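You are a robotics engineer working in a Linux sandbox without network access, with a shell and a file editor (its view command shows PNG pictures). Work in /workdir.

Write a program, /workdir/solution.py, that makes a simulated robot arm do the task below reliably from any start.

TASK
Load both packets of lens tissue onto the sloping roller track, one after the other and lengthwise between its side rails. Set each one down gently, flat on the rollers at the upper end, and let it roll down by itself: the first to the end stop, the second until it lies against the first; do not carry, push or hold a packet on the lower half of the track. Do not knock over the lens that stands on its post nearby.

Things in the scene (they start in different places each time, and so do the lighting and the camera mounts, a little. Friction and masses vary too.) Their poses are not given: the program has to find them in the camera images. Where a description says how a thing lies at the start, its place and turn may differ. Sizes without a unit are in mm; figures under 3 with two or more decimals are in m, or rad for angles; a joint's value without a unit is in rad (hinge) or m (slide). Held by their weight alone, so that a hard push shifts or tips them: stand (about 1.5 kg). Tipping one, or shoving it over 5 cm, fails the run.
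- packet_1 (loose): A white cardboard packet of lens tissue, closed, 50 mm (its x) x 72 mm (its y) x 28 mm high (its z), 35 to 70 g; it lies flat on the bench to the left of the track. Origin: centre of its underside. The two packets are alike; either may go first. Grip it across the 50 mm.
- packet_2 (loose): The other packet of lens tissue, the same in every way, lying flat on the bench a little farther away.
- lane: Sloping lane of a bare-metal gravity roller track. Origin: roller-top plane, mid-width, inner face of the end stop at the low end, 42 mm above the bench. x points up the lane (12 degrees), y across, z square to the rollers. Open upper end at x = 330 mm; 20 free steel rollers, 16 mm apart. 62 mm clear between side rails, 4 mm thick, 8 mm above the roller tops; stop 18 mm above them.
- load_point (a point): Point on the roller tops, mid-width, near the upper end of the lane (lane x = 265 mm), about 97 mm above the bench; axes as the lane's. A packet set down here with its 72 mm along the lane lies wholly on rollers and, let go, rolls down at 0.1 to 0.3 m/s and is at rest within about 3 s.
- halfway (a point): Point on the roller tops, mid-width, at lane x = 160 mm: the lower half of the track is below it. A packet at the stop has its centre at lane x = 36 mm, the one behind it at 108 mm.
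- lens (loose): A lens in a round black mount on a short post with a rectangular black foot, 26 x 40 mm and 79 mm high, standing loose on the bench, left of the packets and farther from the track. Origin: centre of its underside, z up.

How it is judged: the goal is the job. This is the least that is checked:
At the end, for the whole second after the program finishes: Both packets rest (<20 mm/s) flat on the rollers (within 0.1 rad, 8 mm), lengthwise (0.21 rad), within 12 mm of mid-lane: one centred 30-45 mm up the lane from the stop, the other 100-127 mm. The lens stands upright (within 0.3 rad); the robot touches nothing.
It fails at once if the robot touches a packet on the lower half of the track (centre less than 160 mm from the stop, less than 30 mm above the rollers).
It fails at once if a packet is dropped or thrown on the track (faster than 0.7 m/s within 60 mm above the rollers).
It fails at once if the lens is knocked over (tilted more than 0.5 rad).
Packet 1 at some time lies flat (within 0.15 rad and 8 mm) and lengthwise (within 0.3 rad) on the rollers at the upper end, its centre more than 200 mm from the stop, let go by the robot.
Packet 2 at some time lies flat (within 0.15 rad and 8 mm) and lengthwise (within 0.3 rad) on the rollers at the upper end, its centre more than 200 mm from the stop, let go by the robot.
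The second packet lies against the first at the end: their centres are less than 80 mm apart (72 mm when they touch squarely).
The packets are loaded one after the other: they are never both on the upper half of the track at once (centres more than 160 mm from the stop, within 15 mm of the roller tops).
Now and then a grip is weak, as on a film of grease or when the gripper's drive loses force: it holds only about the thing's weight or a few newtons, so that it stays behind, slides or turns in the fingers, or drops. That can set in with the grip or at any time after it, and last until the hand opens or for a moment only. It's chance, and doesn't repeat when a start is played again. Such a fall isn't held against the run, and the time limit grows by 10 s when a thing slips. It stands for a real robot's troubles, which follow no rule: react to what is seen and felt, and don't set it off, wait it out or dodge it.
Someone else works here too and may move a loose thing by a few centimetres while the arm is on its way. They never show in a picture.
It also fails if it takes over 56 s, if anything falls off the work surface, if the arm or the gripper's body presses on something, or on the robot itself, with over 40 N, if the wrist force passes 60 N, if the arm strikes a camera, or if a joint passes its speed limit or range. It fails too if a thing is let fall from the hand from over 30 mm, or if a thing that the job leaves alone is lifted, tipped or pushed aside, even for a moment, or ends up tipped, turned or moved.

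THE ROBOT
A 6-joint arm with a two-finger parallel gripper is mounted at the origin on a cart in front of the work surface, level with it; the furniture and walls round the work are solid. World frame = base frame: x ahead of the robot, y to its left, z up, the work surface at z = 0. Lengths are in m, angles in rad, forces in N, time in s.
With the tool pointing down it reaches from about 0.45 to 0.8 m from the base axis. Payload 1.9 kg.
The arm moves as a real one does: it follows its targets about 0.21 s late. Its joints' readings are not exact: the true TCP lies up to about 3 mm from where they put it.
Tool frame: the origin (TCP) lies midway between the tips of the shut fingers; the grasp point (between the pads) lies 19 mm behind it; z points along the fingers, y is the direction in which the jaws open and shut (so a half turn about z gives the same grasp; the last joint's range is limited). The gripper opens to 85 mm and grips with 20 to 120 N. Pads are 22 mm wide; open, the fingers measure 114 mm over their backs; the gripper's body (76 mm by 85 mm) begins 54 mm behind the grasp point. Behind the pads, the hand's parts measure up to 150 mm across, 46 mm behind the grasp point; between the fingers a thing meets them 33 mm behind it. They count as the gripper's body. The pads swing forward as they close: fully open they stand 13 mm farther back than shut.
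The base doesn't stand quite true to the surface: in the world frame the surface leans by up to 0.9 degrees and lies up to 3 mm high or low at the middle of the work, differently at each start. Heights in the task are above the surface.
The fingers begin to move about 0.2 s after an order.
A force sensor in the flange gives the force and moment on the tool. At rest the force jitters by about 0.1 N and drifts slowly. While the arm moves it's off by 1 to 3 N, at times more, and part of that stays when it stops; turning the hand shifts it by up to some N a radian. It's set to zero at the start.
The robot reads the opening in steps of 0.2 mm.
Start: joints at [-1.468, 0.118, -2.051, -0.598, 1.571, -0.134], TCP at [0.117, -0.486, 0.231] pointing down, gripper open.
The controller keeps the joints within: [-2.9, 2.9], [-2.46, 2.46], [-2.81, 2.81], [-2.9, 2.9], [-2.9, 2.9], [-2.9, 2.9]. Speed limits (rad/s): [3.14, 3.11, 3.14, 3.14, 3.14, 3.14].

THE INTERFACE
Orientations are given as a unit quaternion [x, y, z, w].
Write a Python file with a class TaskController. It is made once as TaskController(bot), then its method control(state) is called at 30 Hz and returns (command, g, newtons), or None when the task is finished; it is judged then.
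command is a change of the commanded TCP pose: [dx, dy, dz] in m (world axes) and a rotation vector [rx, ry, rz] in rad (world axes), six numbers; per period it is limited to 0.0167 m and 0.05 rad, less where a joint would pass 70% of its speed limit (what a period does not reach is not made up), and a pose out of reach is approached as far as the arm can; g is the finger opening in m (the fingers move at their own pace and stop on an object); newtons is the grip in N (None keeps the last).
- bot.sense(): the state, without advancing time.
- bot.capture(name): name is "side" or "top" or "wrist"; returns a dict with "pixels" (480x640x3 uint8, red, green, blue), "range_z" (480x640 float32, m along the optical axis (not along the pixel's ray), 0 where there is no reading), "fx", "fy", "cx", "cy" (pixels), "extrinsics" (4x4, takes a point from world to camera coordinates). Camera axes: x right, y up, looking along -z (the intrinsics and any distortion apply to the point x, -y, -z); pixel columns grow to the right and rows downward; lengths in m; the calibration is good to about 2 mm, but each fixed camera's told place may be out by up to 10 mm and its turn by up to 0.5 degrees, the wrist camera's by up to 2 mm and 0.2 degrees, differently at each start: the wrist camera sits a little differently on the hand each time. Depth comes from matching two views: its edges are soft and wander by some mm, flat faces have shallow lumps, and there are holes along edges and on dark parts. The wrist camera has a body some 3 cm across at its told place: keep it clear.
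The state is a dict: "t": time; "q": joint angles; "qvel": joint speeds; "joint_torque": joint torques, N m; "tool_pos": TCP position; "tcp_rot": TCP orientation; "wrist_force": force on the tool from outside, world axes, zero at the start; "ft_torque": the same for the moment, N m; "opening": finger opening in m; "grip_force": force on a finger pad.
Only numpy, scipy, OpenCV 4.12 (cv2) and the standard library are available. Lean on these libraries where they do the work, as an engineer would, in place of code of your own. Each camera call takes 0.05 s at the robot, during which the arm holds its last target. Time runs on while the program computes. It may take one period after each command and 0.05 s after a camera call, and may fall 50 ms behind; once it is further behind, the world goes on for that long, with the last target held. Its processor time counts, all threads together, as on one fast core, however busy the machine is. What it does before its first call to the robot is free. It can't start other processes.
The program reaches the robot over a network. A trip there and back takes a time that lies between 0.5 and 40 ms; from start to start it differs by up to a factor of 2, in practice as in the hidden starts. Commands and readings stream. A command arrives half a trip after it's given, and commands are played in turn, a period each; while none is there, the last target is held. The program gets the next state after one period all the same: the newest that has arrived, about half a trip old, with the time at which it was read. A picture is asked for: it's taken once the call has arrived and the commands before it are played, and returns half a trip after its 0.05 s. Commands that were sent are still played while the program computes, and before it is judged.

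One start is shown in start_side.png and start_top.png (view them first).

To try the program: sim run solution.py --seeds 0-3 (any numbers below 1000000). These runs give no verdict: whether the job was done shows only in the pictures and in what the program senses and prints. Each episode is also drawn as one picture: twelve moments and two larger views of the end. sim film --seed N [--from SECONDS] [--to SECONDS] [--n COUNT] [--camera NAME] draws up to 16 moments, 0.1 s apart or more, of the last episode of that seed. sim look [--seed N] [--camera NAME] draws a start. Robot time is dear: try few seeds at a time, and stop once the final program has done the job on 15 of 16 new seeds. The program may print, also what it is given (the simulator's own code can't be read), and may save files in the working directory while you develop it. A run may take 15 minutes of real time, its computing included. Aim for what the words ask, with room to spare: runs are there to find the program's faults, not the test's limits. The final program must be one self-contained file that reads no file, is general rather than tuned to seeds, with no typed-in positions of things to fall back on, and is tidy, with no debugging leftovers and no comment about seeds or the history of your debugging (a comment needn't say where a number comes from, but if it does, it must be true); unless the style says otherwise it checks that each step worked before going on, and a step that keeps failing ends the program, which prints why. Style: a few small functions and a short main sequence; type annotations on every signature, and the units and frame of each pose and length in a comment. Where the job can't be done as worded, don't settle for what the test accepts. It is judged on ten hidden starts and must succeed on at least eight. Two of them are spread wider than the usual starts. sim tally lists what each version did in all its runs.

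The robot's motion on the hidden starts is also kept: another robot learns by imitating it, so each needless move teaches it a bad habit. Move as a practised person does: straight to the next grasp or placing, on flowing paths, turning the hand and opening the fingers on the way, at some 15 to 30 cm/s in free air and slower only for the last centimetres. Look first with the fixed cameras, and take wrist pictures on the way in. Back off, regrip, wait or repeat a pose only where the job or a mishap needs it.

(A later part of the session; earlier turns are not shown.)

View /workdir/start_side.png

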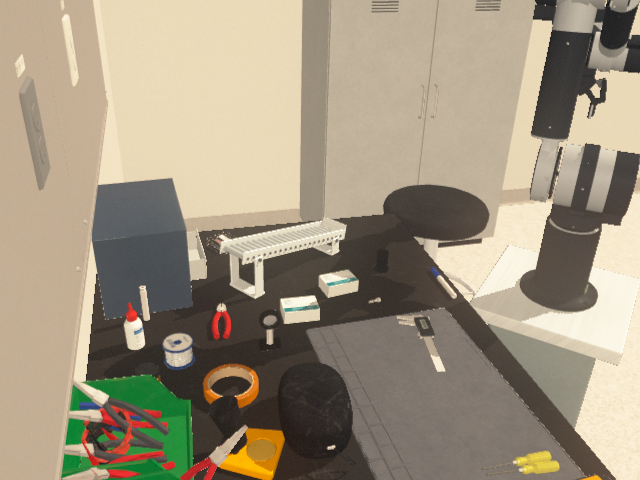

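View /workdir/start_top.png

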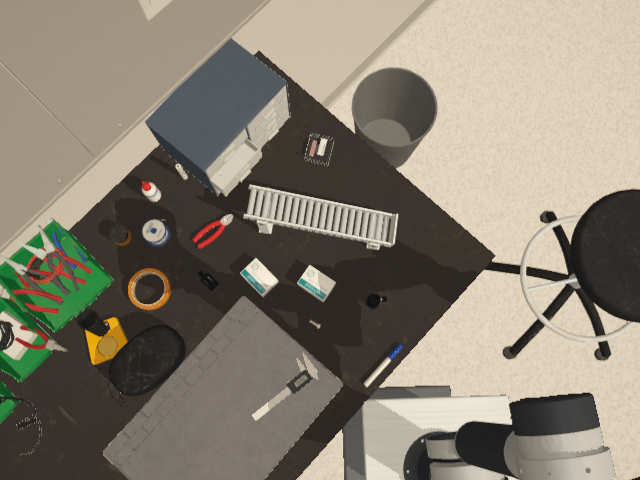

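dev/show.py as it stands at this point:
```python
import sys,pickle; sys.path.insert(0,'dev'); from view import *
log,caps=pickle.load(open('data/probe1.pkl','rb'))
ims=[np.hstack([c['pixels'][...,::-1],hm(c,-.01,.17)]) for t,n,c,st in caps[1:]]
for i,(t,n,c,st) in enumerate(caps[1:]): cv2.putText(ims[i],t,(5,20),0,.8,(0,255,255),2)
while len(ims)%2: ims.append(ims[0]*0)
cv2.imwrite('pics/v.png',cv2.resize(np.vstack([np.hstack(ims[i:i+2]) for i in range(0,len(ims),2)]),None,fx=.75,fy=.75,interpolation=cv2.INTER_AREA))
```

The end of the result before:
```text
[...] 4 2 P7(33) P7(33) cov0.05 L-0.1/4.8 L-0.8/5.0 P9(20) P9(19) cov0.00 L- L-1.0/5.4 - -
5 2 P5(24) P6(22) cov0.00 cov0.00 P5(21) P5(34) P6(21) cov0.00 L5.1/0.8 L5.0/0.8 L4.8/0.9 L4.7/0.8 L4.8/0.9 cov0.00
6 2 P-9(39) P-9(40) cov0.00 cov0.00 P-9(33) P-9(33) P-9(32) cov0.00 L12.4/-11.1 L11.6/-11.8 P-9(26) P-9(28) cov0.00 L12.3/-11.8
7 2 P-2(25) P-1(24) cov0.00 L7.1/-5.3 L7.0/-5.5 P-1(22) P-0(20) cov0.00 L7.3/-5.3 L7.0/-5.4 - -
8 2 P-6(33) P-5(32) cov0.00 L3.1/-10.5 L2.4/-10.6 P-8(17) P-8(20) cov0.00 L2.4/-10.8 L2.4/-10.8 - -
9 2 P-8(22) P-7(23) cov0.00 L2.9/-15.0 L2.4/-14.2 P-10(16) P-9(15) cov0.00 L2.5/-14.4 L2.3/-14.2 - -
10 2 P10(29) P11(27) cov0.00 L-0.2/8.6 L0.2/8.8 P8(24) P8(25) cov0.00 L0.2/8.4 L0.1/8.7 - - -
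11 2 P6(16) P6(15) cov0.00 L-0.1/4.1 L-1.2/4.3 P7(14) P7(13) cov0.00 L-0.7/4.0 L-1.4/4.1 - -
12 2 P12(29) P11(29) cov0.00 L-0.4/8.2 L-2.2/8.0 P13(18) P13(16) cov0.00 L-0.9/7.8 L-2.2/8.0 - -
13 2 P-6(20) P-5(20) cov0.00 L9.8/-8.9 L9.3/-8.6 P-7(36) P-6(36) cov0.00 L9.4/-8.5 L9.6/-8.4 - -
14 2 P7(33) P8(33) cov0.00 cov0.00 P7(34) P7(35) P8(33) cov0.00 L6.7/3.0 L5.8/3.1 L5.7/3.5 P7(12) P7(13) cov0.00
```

```bash
cd /workdir; sim run solution.py --seeds 100-107
```

```text
seed 100: ran (16.37 s, 0.16 s of it while the program computed)
  peaks (forces smoothed over 0.04 s; joint_speed as a share of its limit): {'wrist_N': 5.88, 'joint_speed': 0.48}
  printed:
    Both packets lie at the stop.
seed 101: ran (16.42 s, 0.17 s of it while the program computed)
  peaks (forces smoothed over 0.04 s; joint_speed as a share of its limit): {'wrist_N': 6.58, 'joint_speed': 0.36}
  printed:
    Both packets lie at the stop.
seed 102: ran (16.43 s, 0.17 s of it while the program computed)
  peaks (forces smoothed over 0.04 s; joint_speed as a share of its limit): {'wrist_N': 7.07, 'joint_speed': 0.47}; upsets: ['lens was moved 26 mm at 9.3 s']
  printed:
    Both packets lie at the stop.
seed 103: ran (16.48 s, 0.18 s of it while the program computed)
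  peaks (forces smoothed over 0.04 s; joint_speed as a share of its limit): {'wrist_N': 6.83, 'joint_speed': 0.35}; upsets: ['lens was moved 18 mm at 7.0 s']
  printed:
    Both packets lie at the stop.
seed 104: ran (16.07 s, 0.18 s of it while the program computed)
  peaks (forces smoothed over 0.04 s; joint_speed as a share of its limit): {'wrist_N': 6.06, 'joint_speed': 0.38}
  printed:
    Both packets lie at the stop.
seed 105: ran (23.67 s, 0.18 s of it while the program computed)
  peaks (forces smoothed over 0.04 s; joint_speed as a share of its limit): {'wrist_N': 7.65, 'joint_speed': 0.49}; upsets: ['lens was moved 29 mm at 13.8 s']
  printed:
    5.8 s: the grip has gone weak
    Both packets lie at the stop.
seed 106: ran (16.47 s, 0.17 s of it while the program computed)
  peaks (forces smoothed over 0.04 s; joint_speed as a share of its limit): {'wrist_N': 8.21, 'joint_speed': 0.47}
  printed:
    Both packets lie at the stop.
seed 107: ran (20.72 s, 0.17 s of it while the program computed)
  peaks (forces smoothed over 0.04 s; joint_speed as a share of its limit): {'wrist_N': 7.24, 'joint_speed': 0.48}
  printed:
    5.3 s: the grip has gone weak
    5.7 s: the packet slipped out of the fingers
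    Both packets lie at the stop.
seed 100 drawn, picture: /workdir/pics/film_38_100.png
seed 101 drawn, picture: /workdir/pics/film_38_101.png
seed 102 drawn, picture: /workdir/pics/film_38_102.png
seed 103 drawn, picture: /workdir/pics/film_38_103.png
seed 104 drawn, picture: /workdir/pics/film_38_104.png
seed 105 drawn, picture: /workdir/pics/film_38_105.png
seed 106 drawn, picture: /workdir/pics/film_38_106.png
seed 107 drawn, picture: /workdir/pics/film_38_107.png
8 run
```

```bash
cd /workdir; cat > dev/ends.py <<'E'
import sys,cv2,glob,numpy as np
ims=[]
for s in range(int(sys.argv[1]),int(sys.argv[2])+1):
    im=cv2.imread(sorted(glob.glob(f'pics/film_*_{s}.png'))[-1])[675:]
    im=np.hstack([cv2.resize(im[:,150:450],(240,360)),cv2.resize(im[110:290,740:1020],(560,360),interpolation=cv2.INTER_CUBIC)])
    cv2.putText(im,str(s),(5,30),0,1,(0,255,255),2); ims.append(im)
cv2.imwrite('pics/v.png',np.vstack([np.hstack(ims[i:i+2]) for i in range(0,len(ims),2)]))
E
python3 dev/ends.py 100 107; sim film --seed 104 --from 9.5 --to 15.5 --n 16 --camera side
```

View /workdir/pics/v.png

```text
picture: /workdir/pics/part_2_104.png
```

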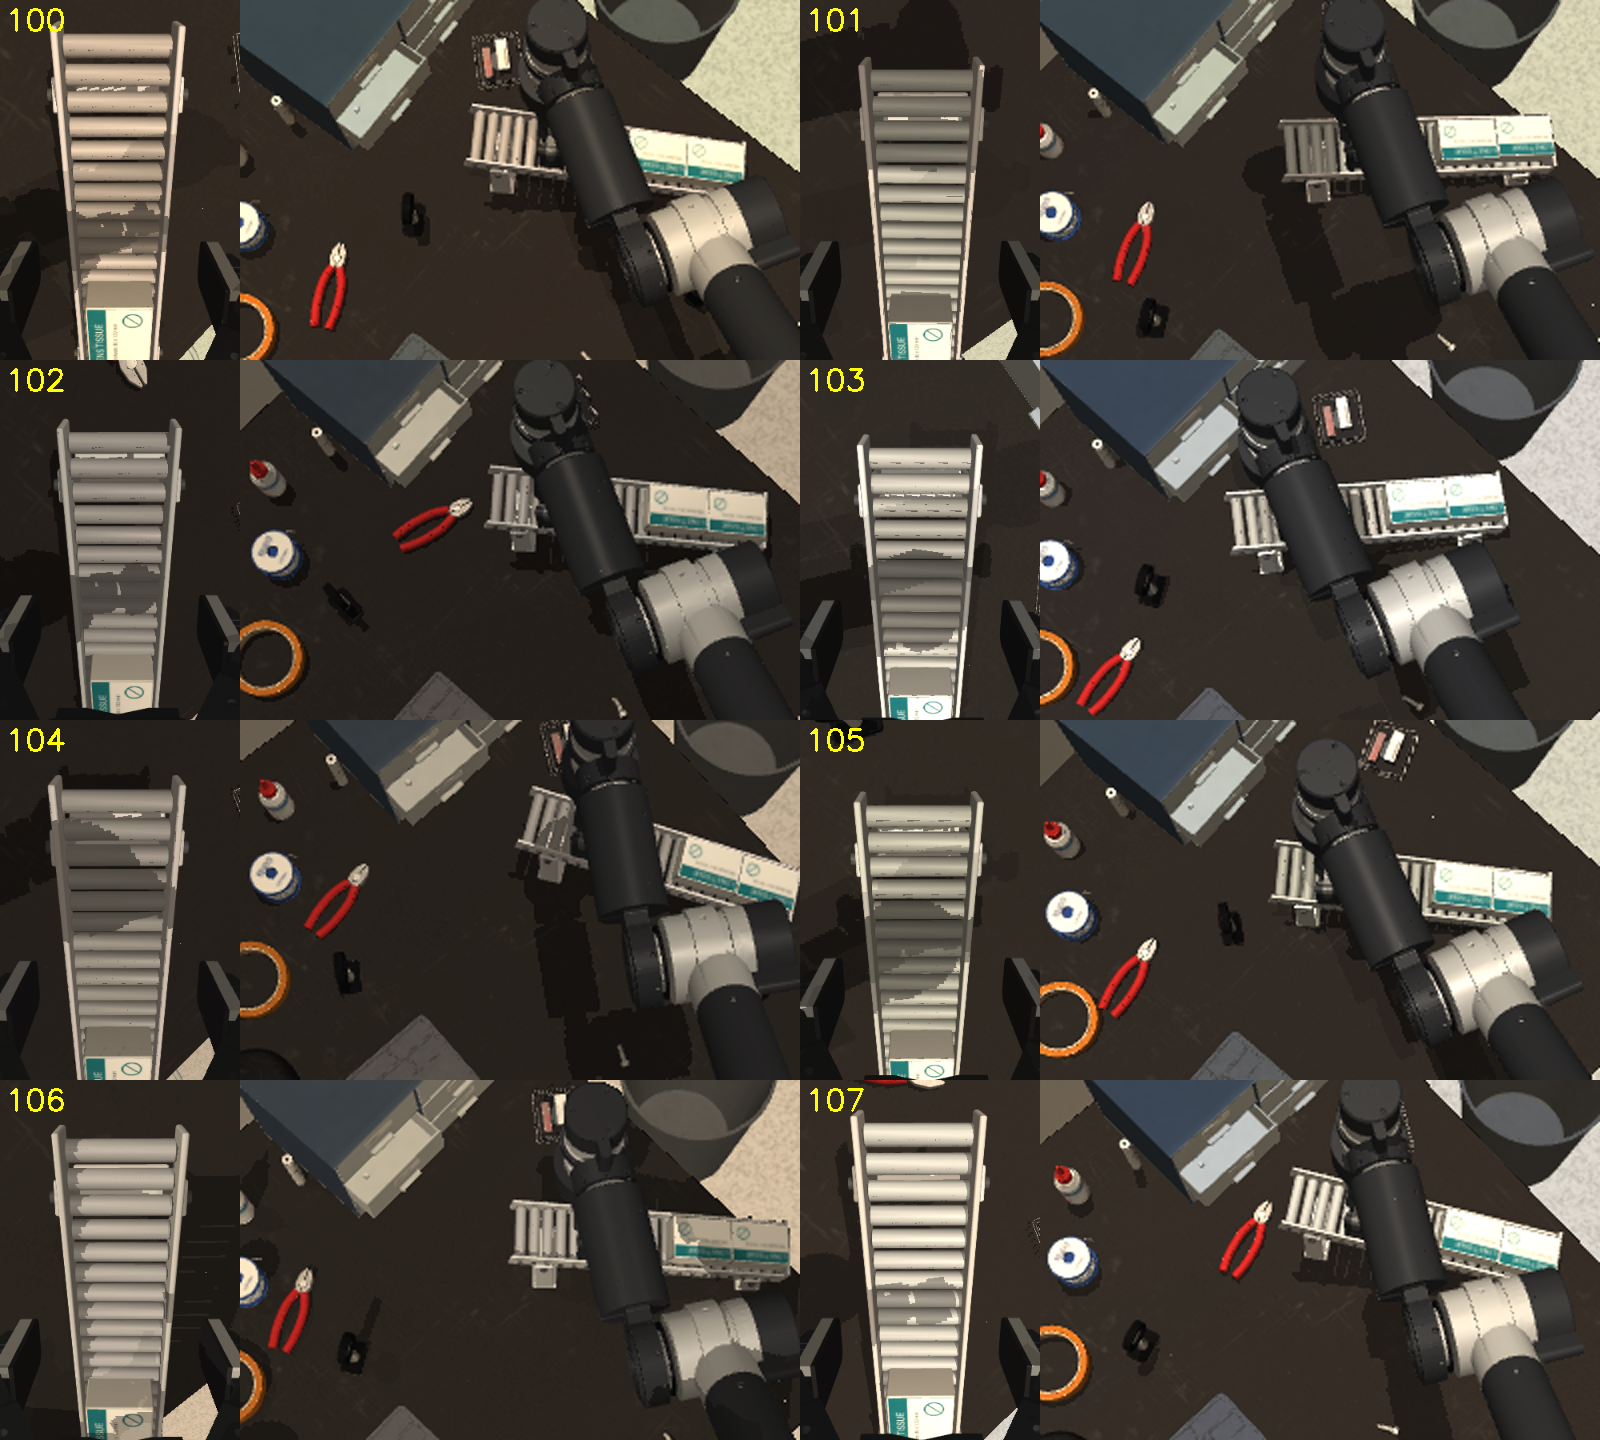

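View /workdir/pics/part_2_104.png

```bash
cd /workdir; sim run solution.py --seeds 108-115 | grep -v drawn; python3 dev/ends.py 108 115
```

View /workdir/pics/v.png

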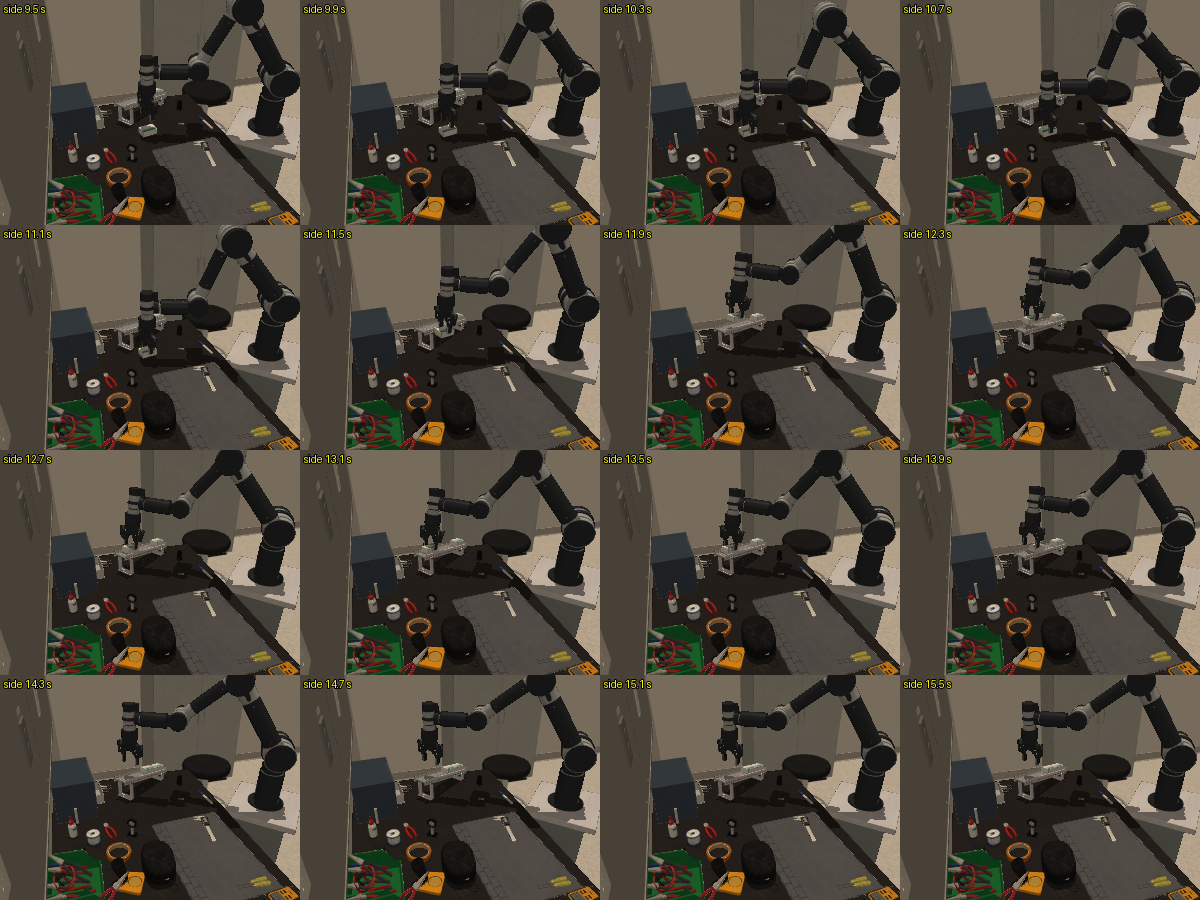

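```text
seed 108: ran (15.54 s, 0.16 s of it while the program computed)
  peaks (forces smoothed over 0.04 s; joint_speed as a share of its limit): {'wrist_N': 7.29, 'joint_speed': 0.4}; upsets: ['lens was moved 27 mm at 3.8 s']
  printed:
    Both packets lie at the stop.
seed 109: ran (16.43 s, 0.19 s of it while the program computed)
  peaks (forces smoothed over 0.04 s; joint_speed as a share of its limit): {'wrist_N': 5.78, 'joint_speed': 0.46}
  printed:
    Both packets lie at the stop.
seed 110: ran (15.94 s, 0.15 s of it while the program computed)
  peaks (forces smoothed over 0.04 s; joint_speed as a share of its limit): {'wrist_N': 6.79, 'joint_speed': 0.38}
  printed:
    Both packets lie at the stop.
seed 111: ran (16.12 s, 0.17 s of it while the program computed)
  peaks (forces smoothed over 0.04 s; joint_speed as a share of its limit): {'wrist_N': 6.29, 'joint_speed': 0.46}
  printed:
    Both packets lie at the stop.
seed 112: ran (16.35 s, 0.17 s of it while the program computed)
  peaks (forces smoothed over 0.04 s; joint_speed as a share of its limit): {'wrist_N': 6.6, 'joint_speed': 0.37}
  printed:
    Both packets lie at the stop.
seed 113: ran (16.11 s, 0.17 s of it while the program computed)
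  peaks (forces smoothed over 0.04 s; joint_speed as a share of its limit): {'wrist_N': 7.88, 'joint_speed': 0.38}
  printed:
    Both packets lie at the stop.
seed 114: ran (16.7 s, 0.17 s of it while the program computed)
  peaks (forces smoothed over 0.04 s; joint_speed as a share of its limit): {'wrist_N': 5.94, 'joint_speed': 0.48}
  printed:
    Both packets lie at the stop.
seed 115: ran (16.5 s, 0.15 s of it while the program computed)
  peaks (forces smoothed over 0.04 s; joint_speed as a share of its limit): {'wrist_N': 6.98, 'joint_speed': 0.47}
  printed:
    Both packets lie at the stop.
8 run
```

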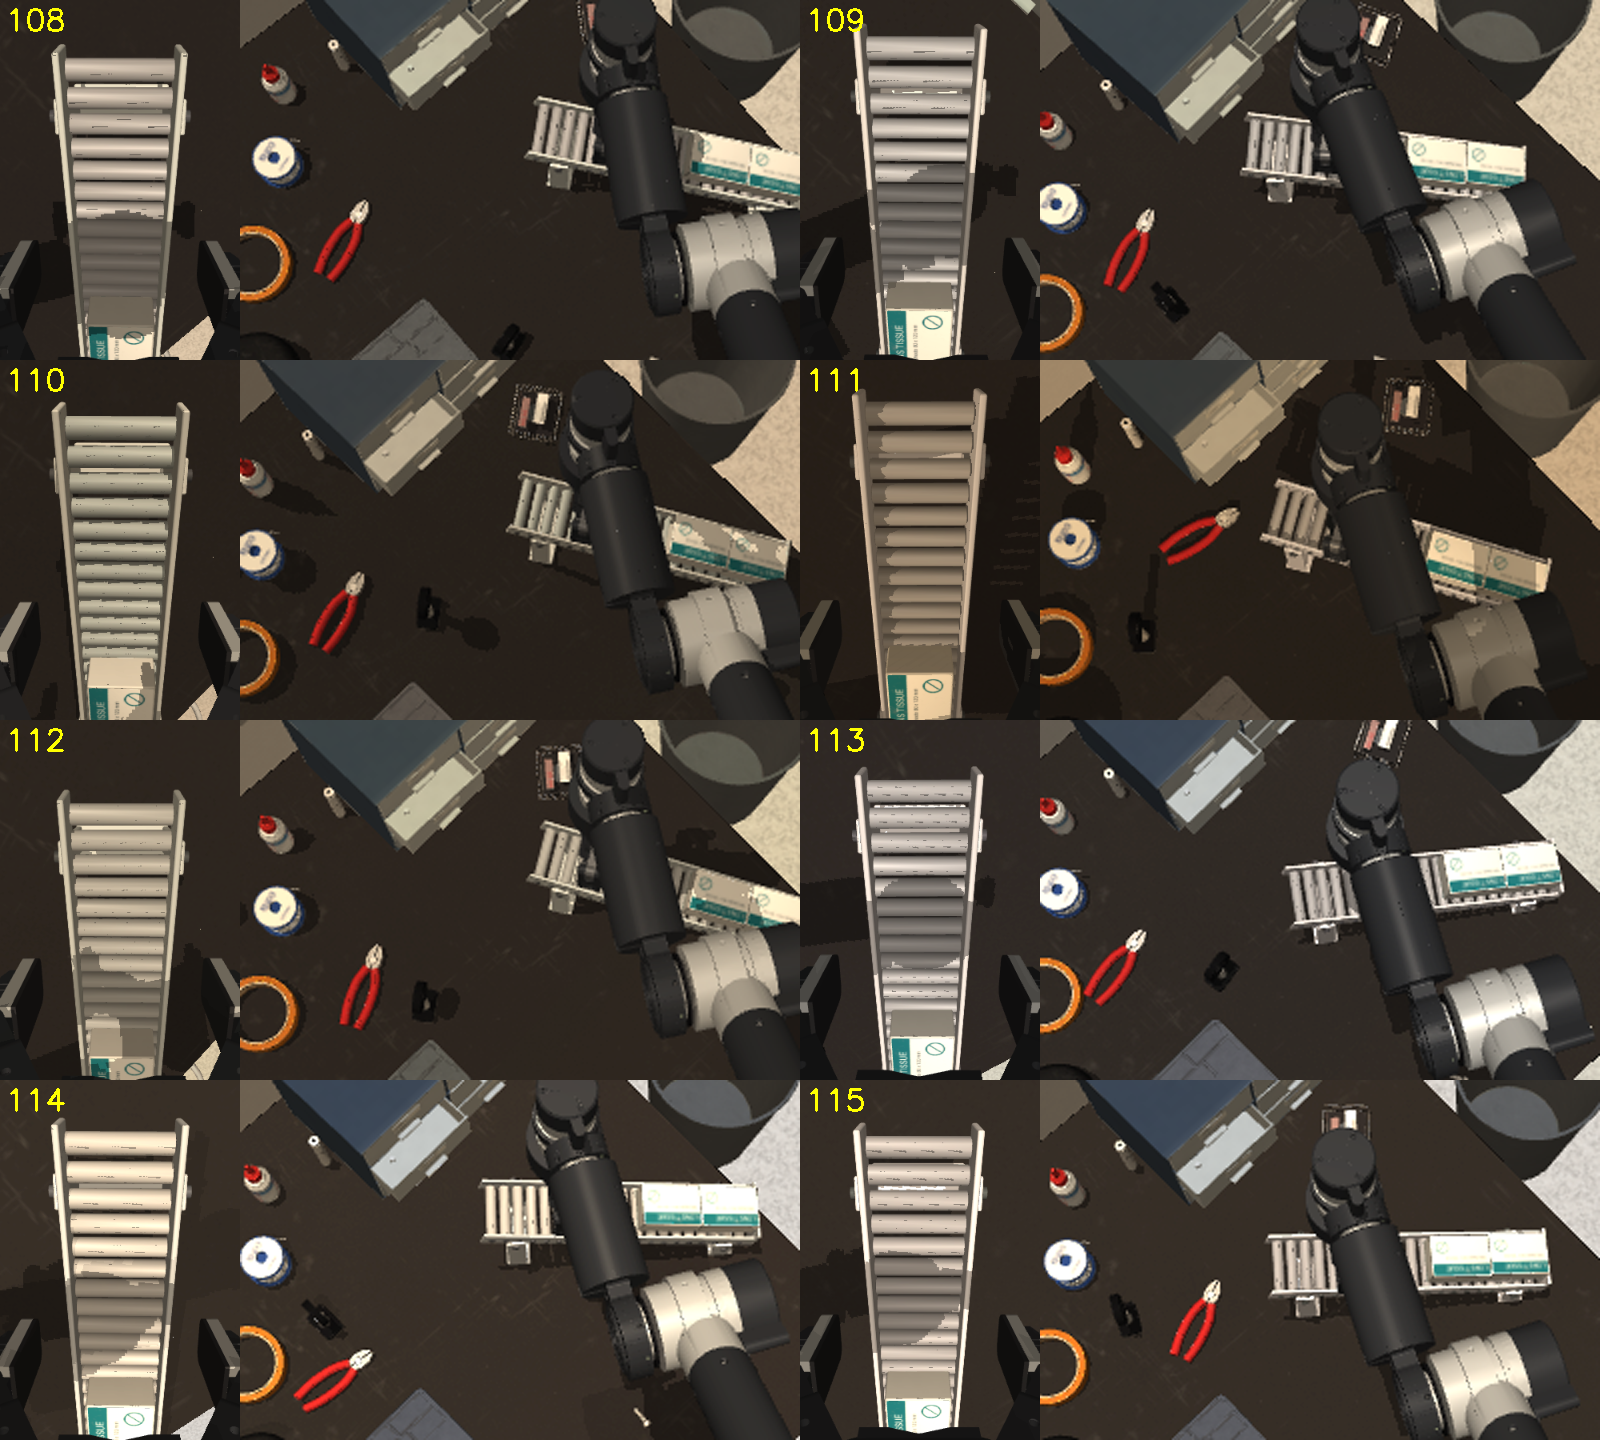

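```bash
cd /workdir; python3 - <<'E'
import cv2,glob,numpy as np
ims=[]
for s in range(100,116):
    im=cv2.imread(sorted(glob.glob(f'pics/film_*_{s}.png'))[-1])
    a=np.hstack([im[100:185,90:190],im[550:635,990:1090]]); a=cv2.resize(cv2.convertScaleAbs(a,alpha=2),None,fx=2.4,fy=2.4,interpolation=cv2.INTER_CUBIC)
    cv2.putText(a,str(s),(5,25),0,.8,(0,255,255),2); ims.append(a)
cv2.imwrite('pics/v.png',np.vstack([np.hstack(ims[i:i+4]) for i in range(0,16,4)]))
E
sim tally solution.py; grep -n "seed\|debug\|open(" solution.py
```

View /workdir/pics/v.png

```text
version 1, dev/probe.py: 1 runs, on seeds 0; peak wrist force 0 N, highest fall 0 mm, largest shift of a thing to be left alone 0 mm
version 2, dev/probe.py: 12 runs, on seeds 0-11; peak wrist force 0 N, highest fall 0 mm, largest shift of a thing to be left alone 0 mm
version 3, dev/probe1.py: 1 runs, on seeds 11; peak wrist force 60 N, highest fall 0 mm, largest shift of a thing to be left alone 0 mm
version 4, dev/probe1.py: 1 runs, on seeds 11; peak wrist force 7 N, highest fall 0 mm, largest shift of a thing to be left alone 0 mm
version 5, dev/logged.py: 1 runs, on seeds 1; peak wrist force 5 N, highest fall 0 mm, largest shift of a thing to be left alone 0 mm
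version 6, dev/logged.py: 3 runs, on seeds 1-3; peak wrist force 7 N, highest fall 0 mm, largest shift of a thing to be left alone 0 mm
version 7, dev/logged.py: 1 runs, on seeds 4; peak wrist force 7 N, highest fall 0 mm, largest shift of a thing to be left alone 0 mm
version 8, dev/logged.py: 1 runs, on seeds 5; peak wrist force 7 N, highest fall 0 mm, largest shift of a thing to be left alone 0 mm
version 9, dev/logged.py: 8 runs, on seeds 20-27; peak wrist force 8 N, highest fall 107 mm, largest shift of a thing to be left alone 0 mm
version 10, dev/logged.py: 1 runs, on seeds 6; peak wrist force 14 N, highest fall 0 mm, largest shift of a thing to be left alone 0 mm
version 11, solution.py as it stands: 16 runs, on seeds 100-115; peak wrist force 8 N, highest fall 0 mm, largest shift of a thing to be left alone 0 mm
241:    for seed in blobs(near & (points[..., 2] > -0.017) & (points[..., 2] < 0.022), 600):
242:        plane = fit_plane(points[seed][::4], (0.006, 0.003, 0.002, 0.002))
```

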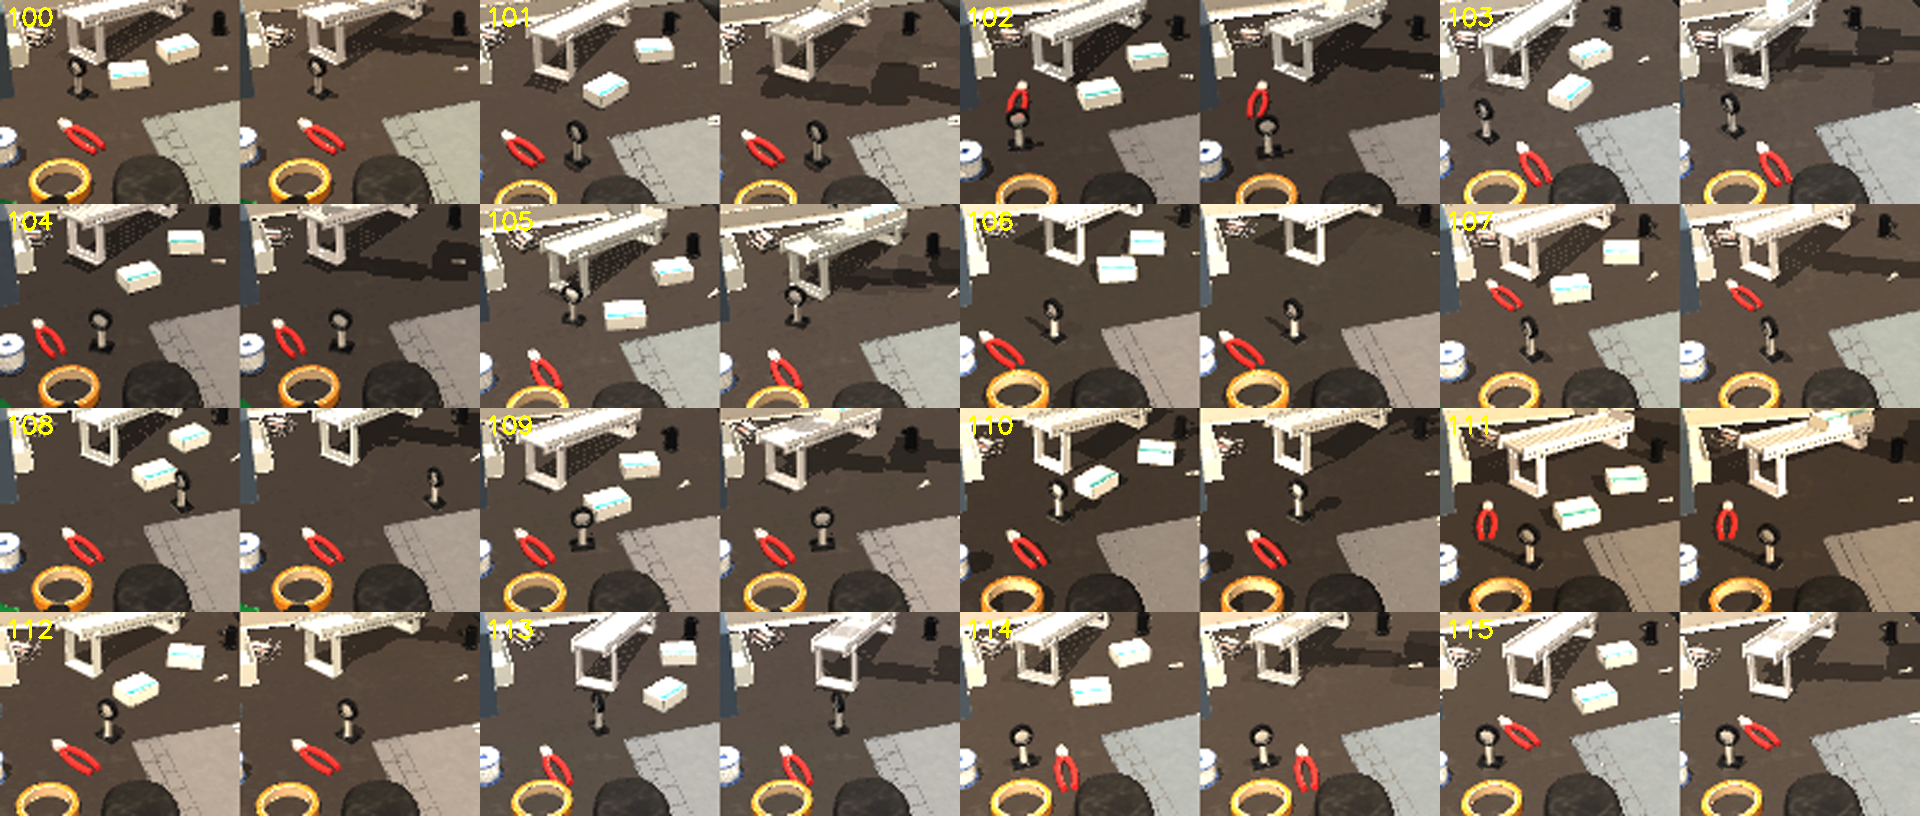

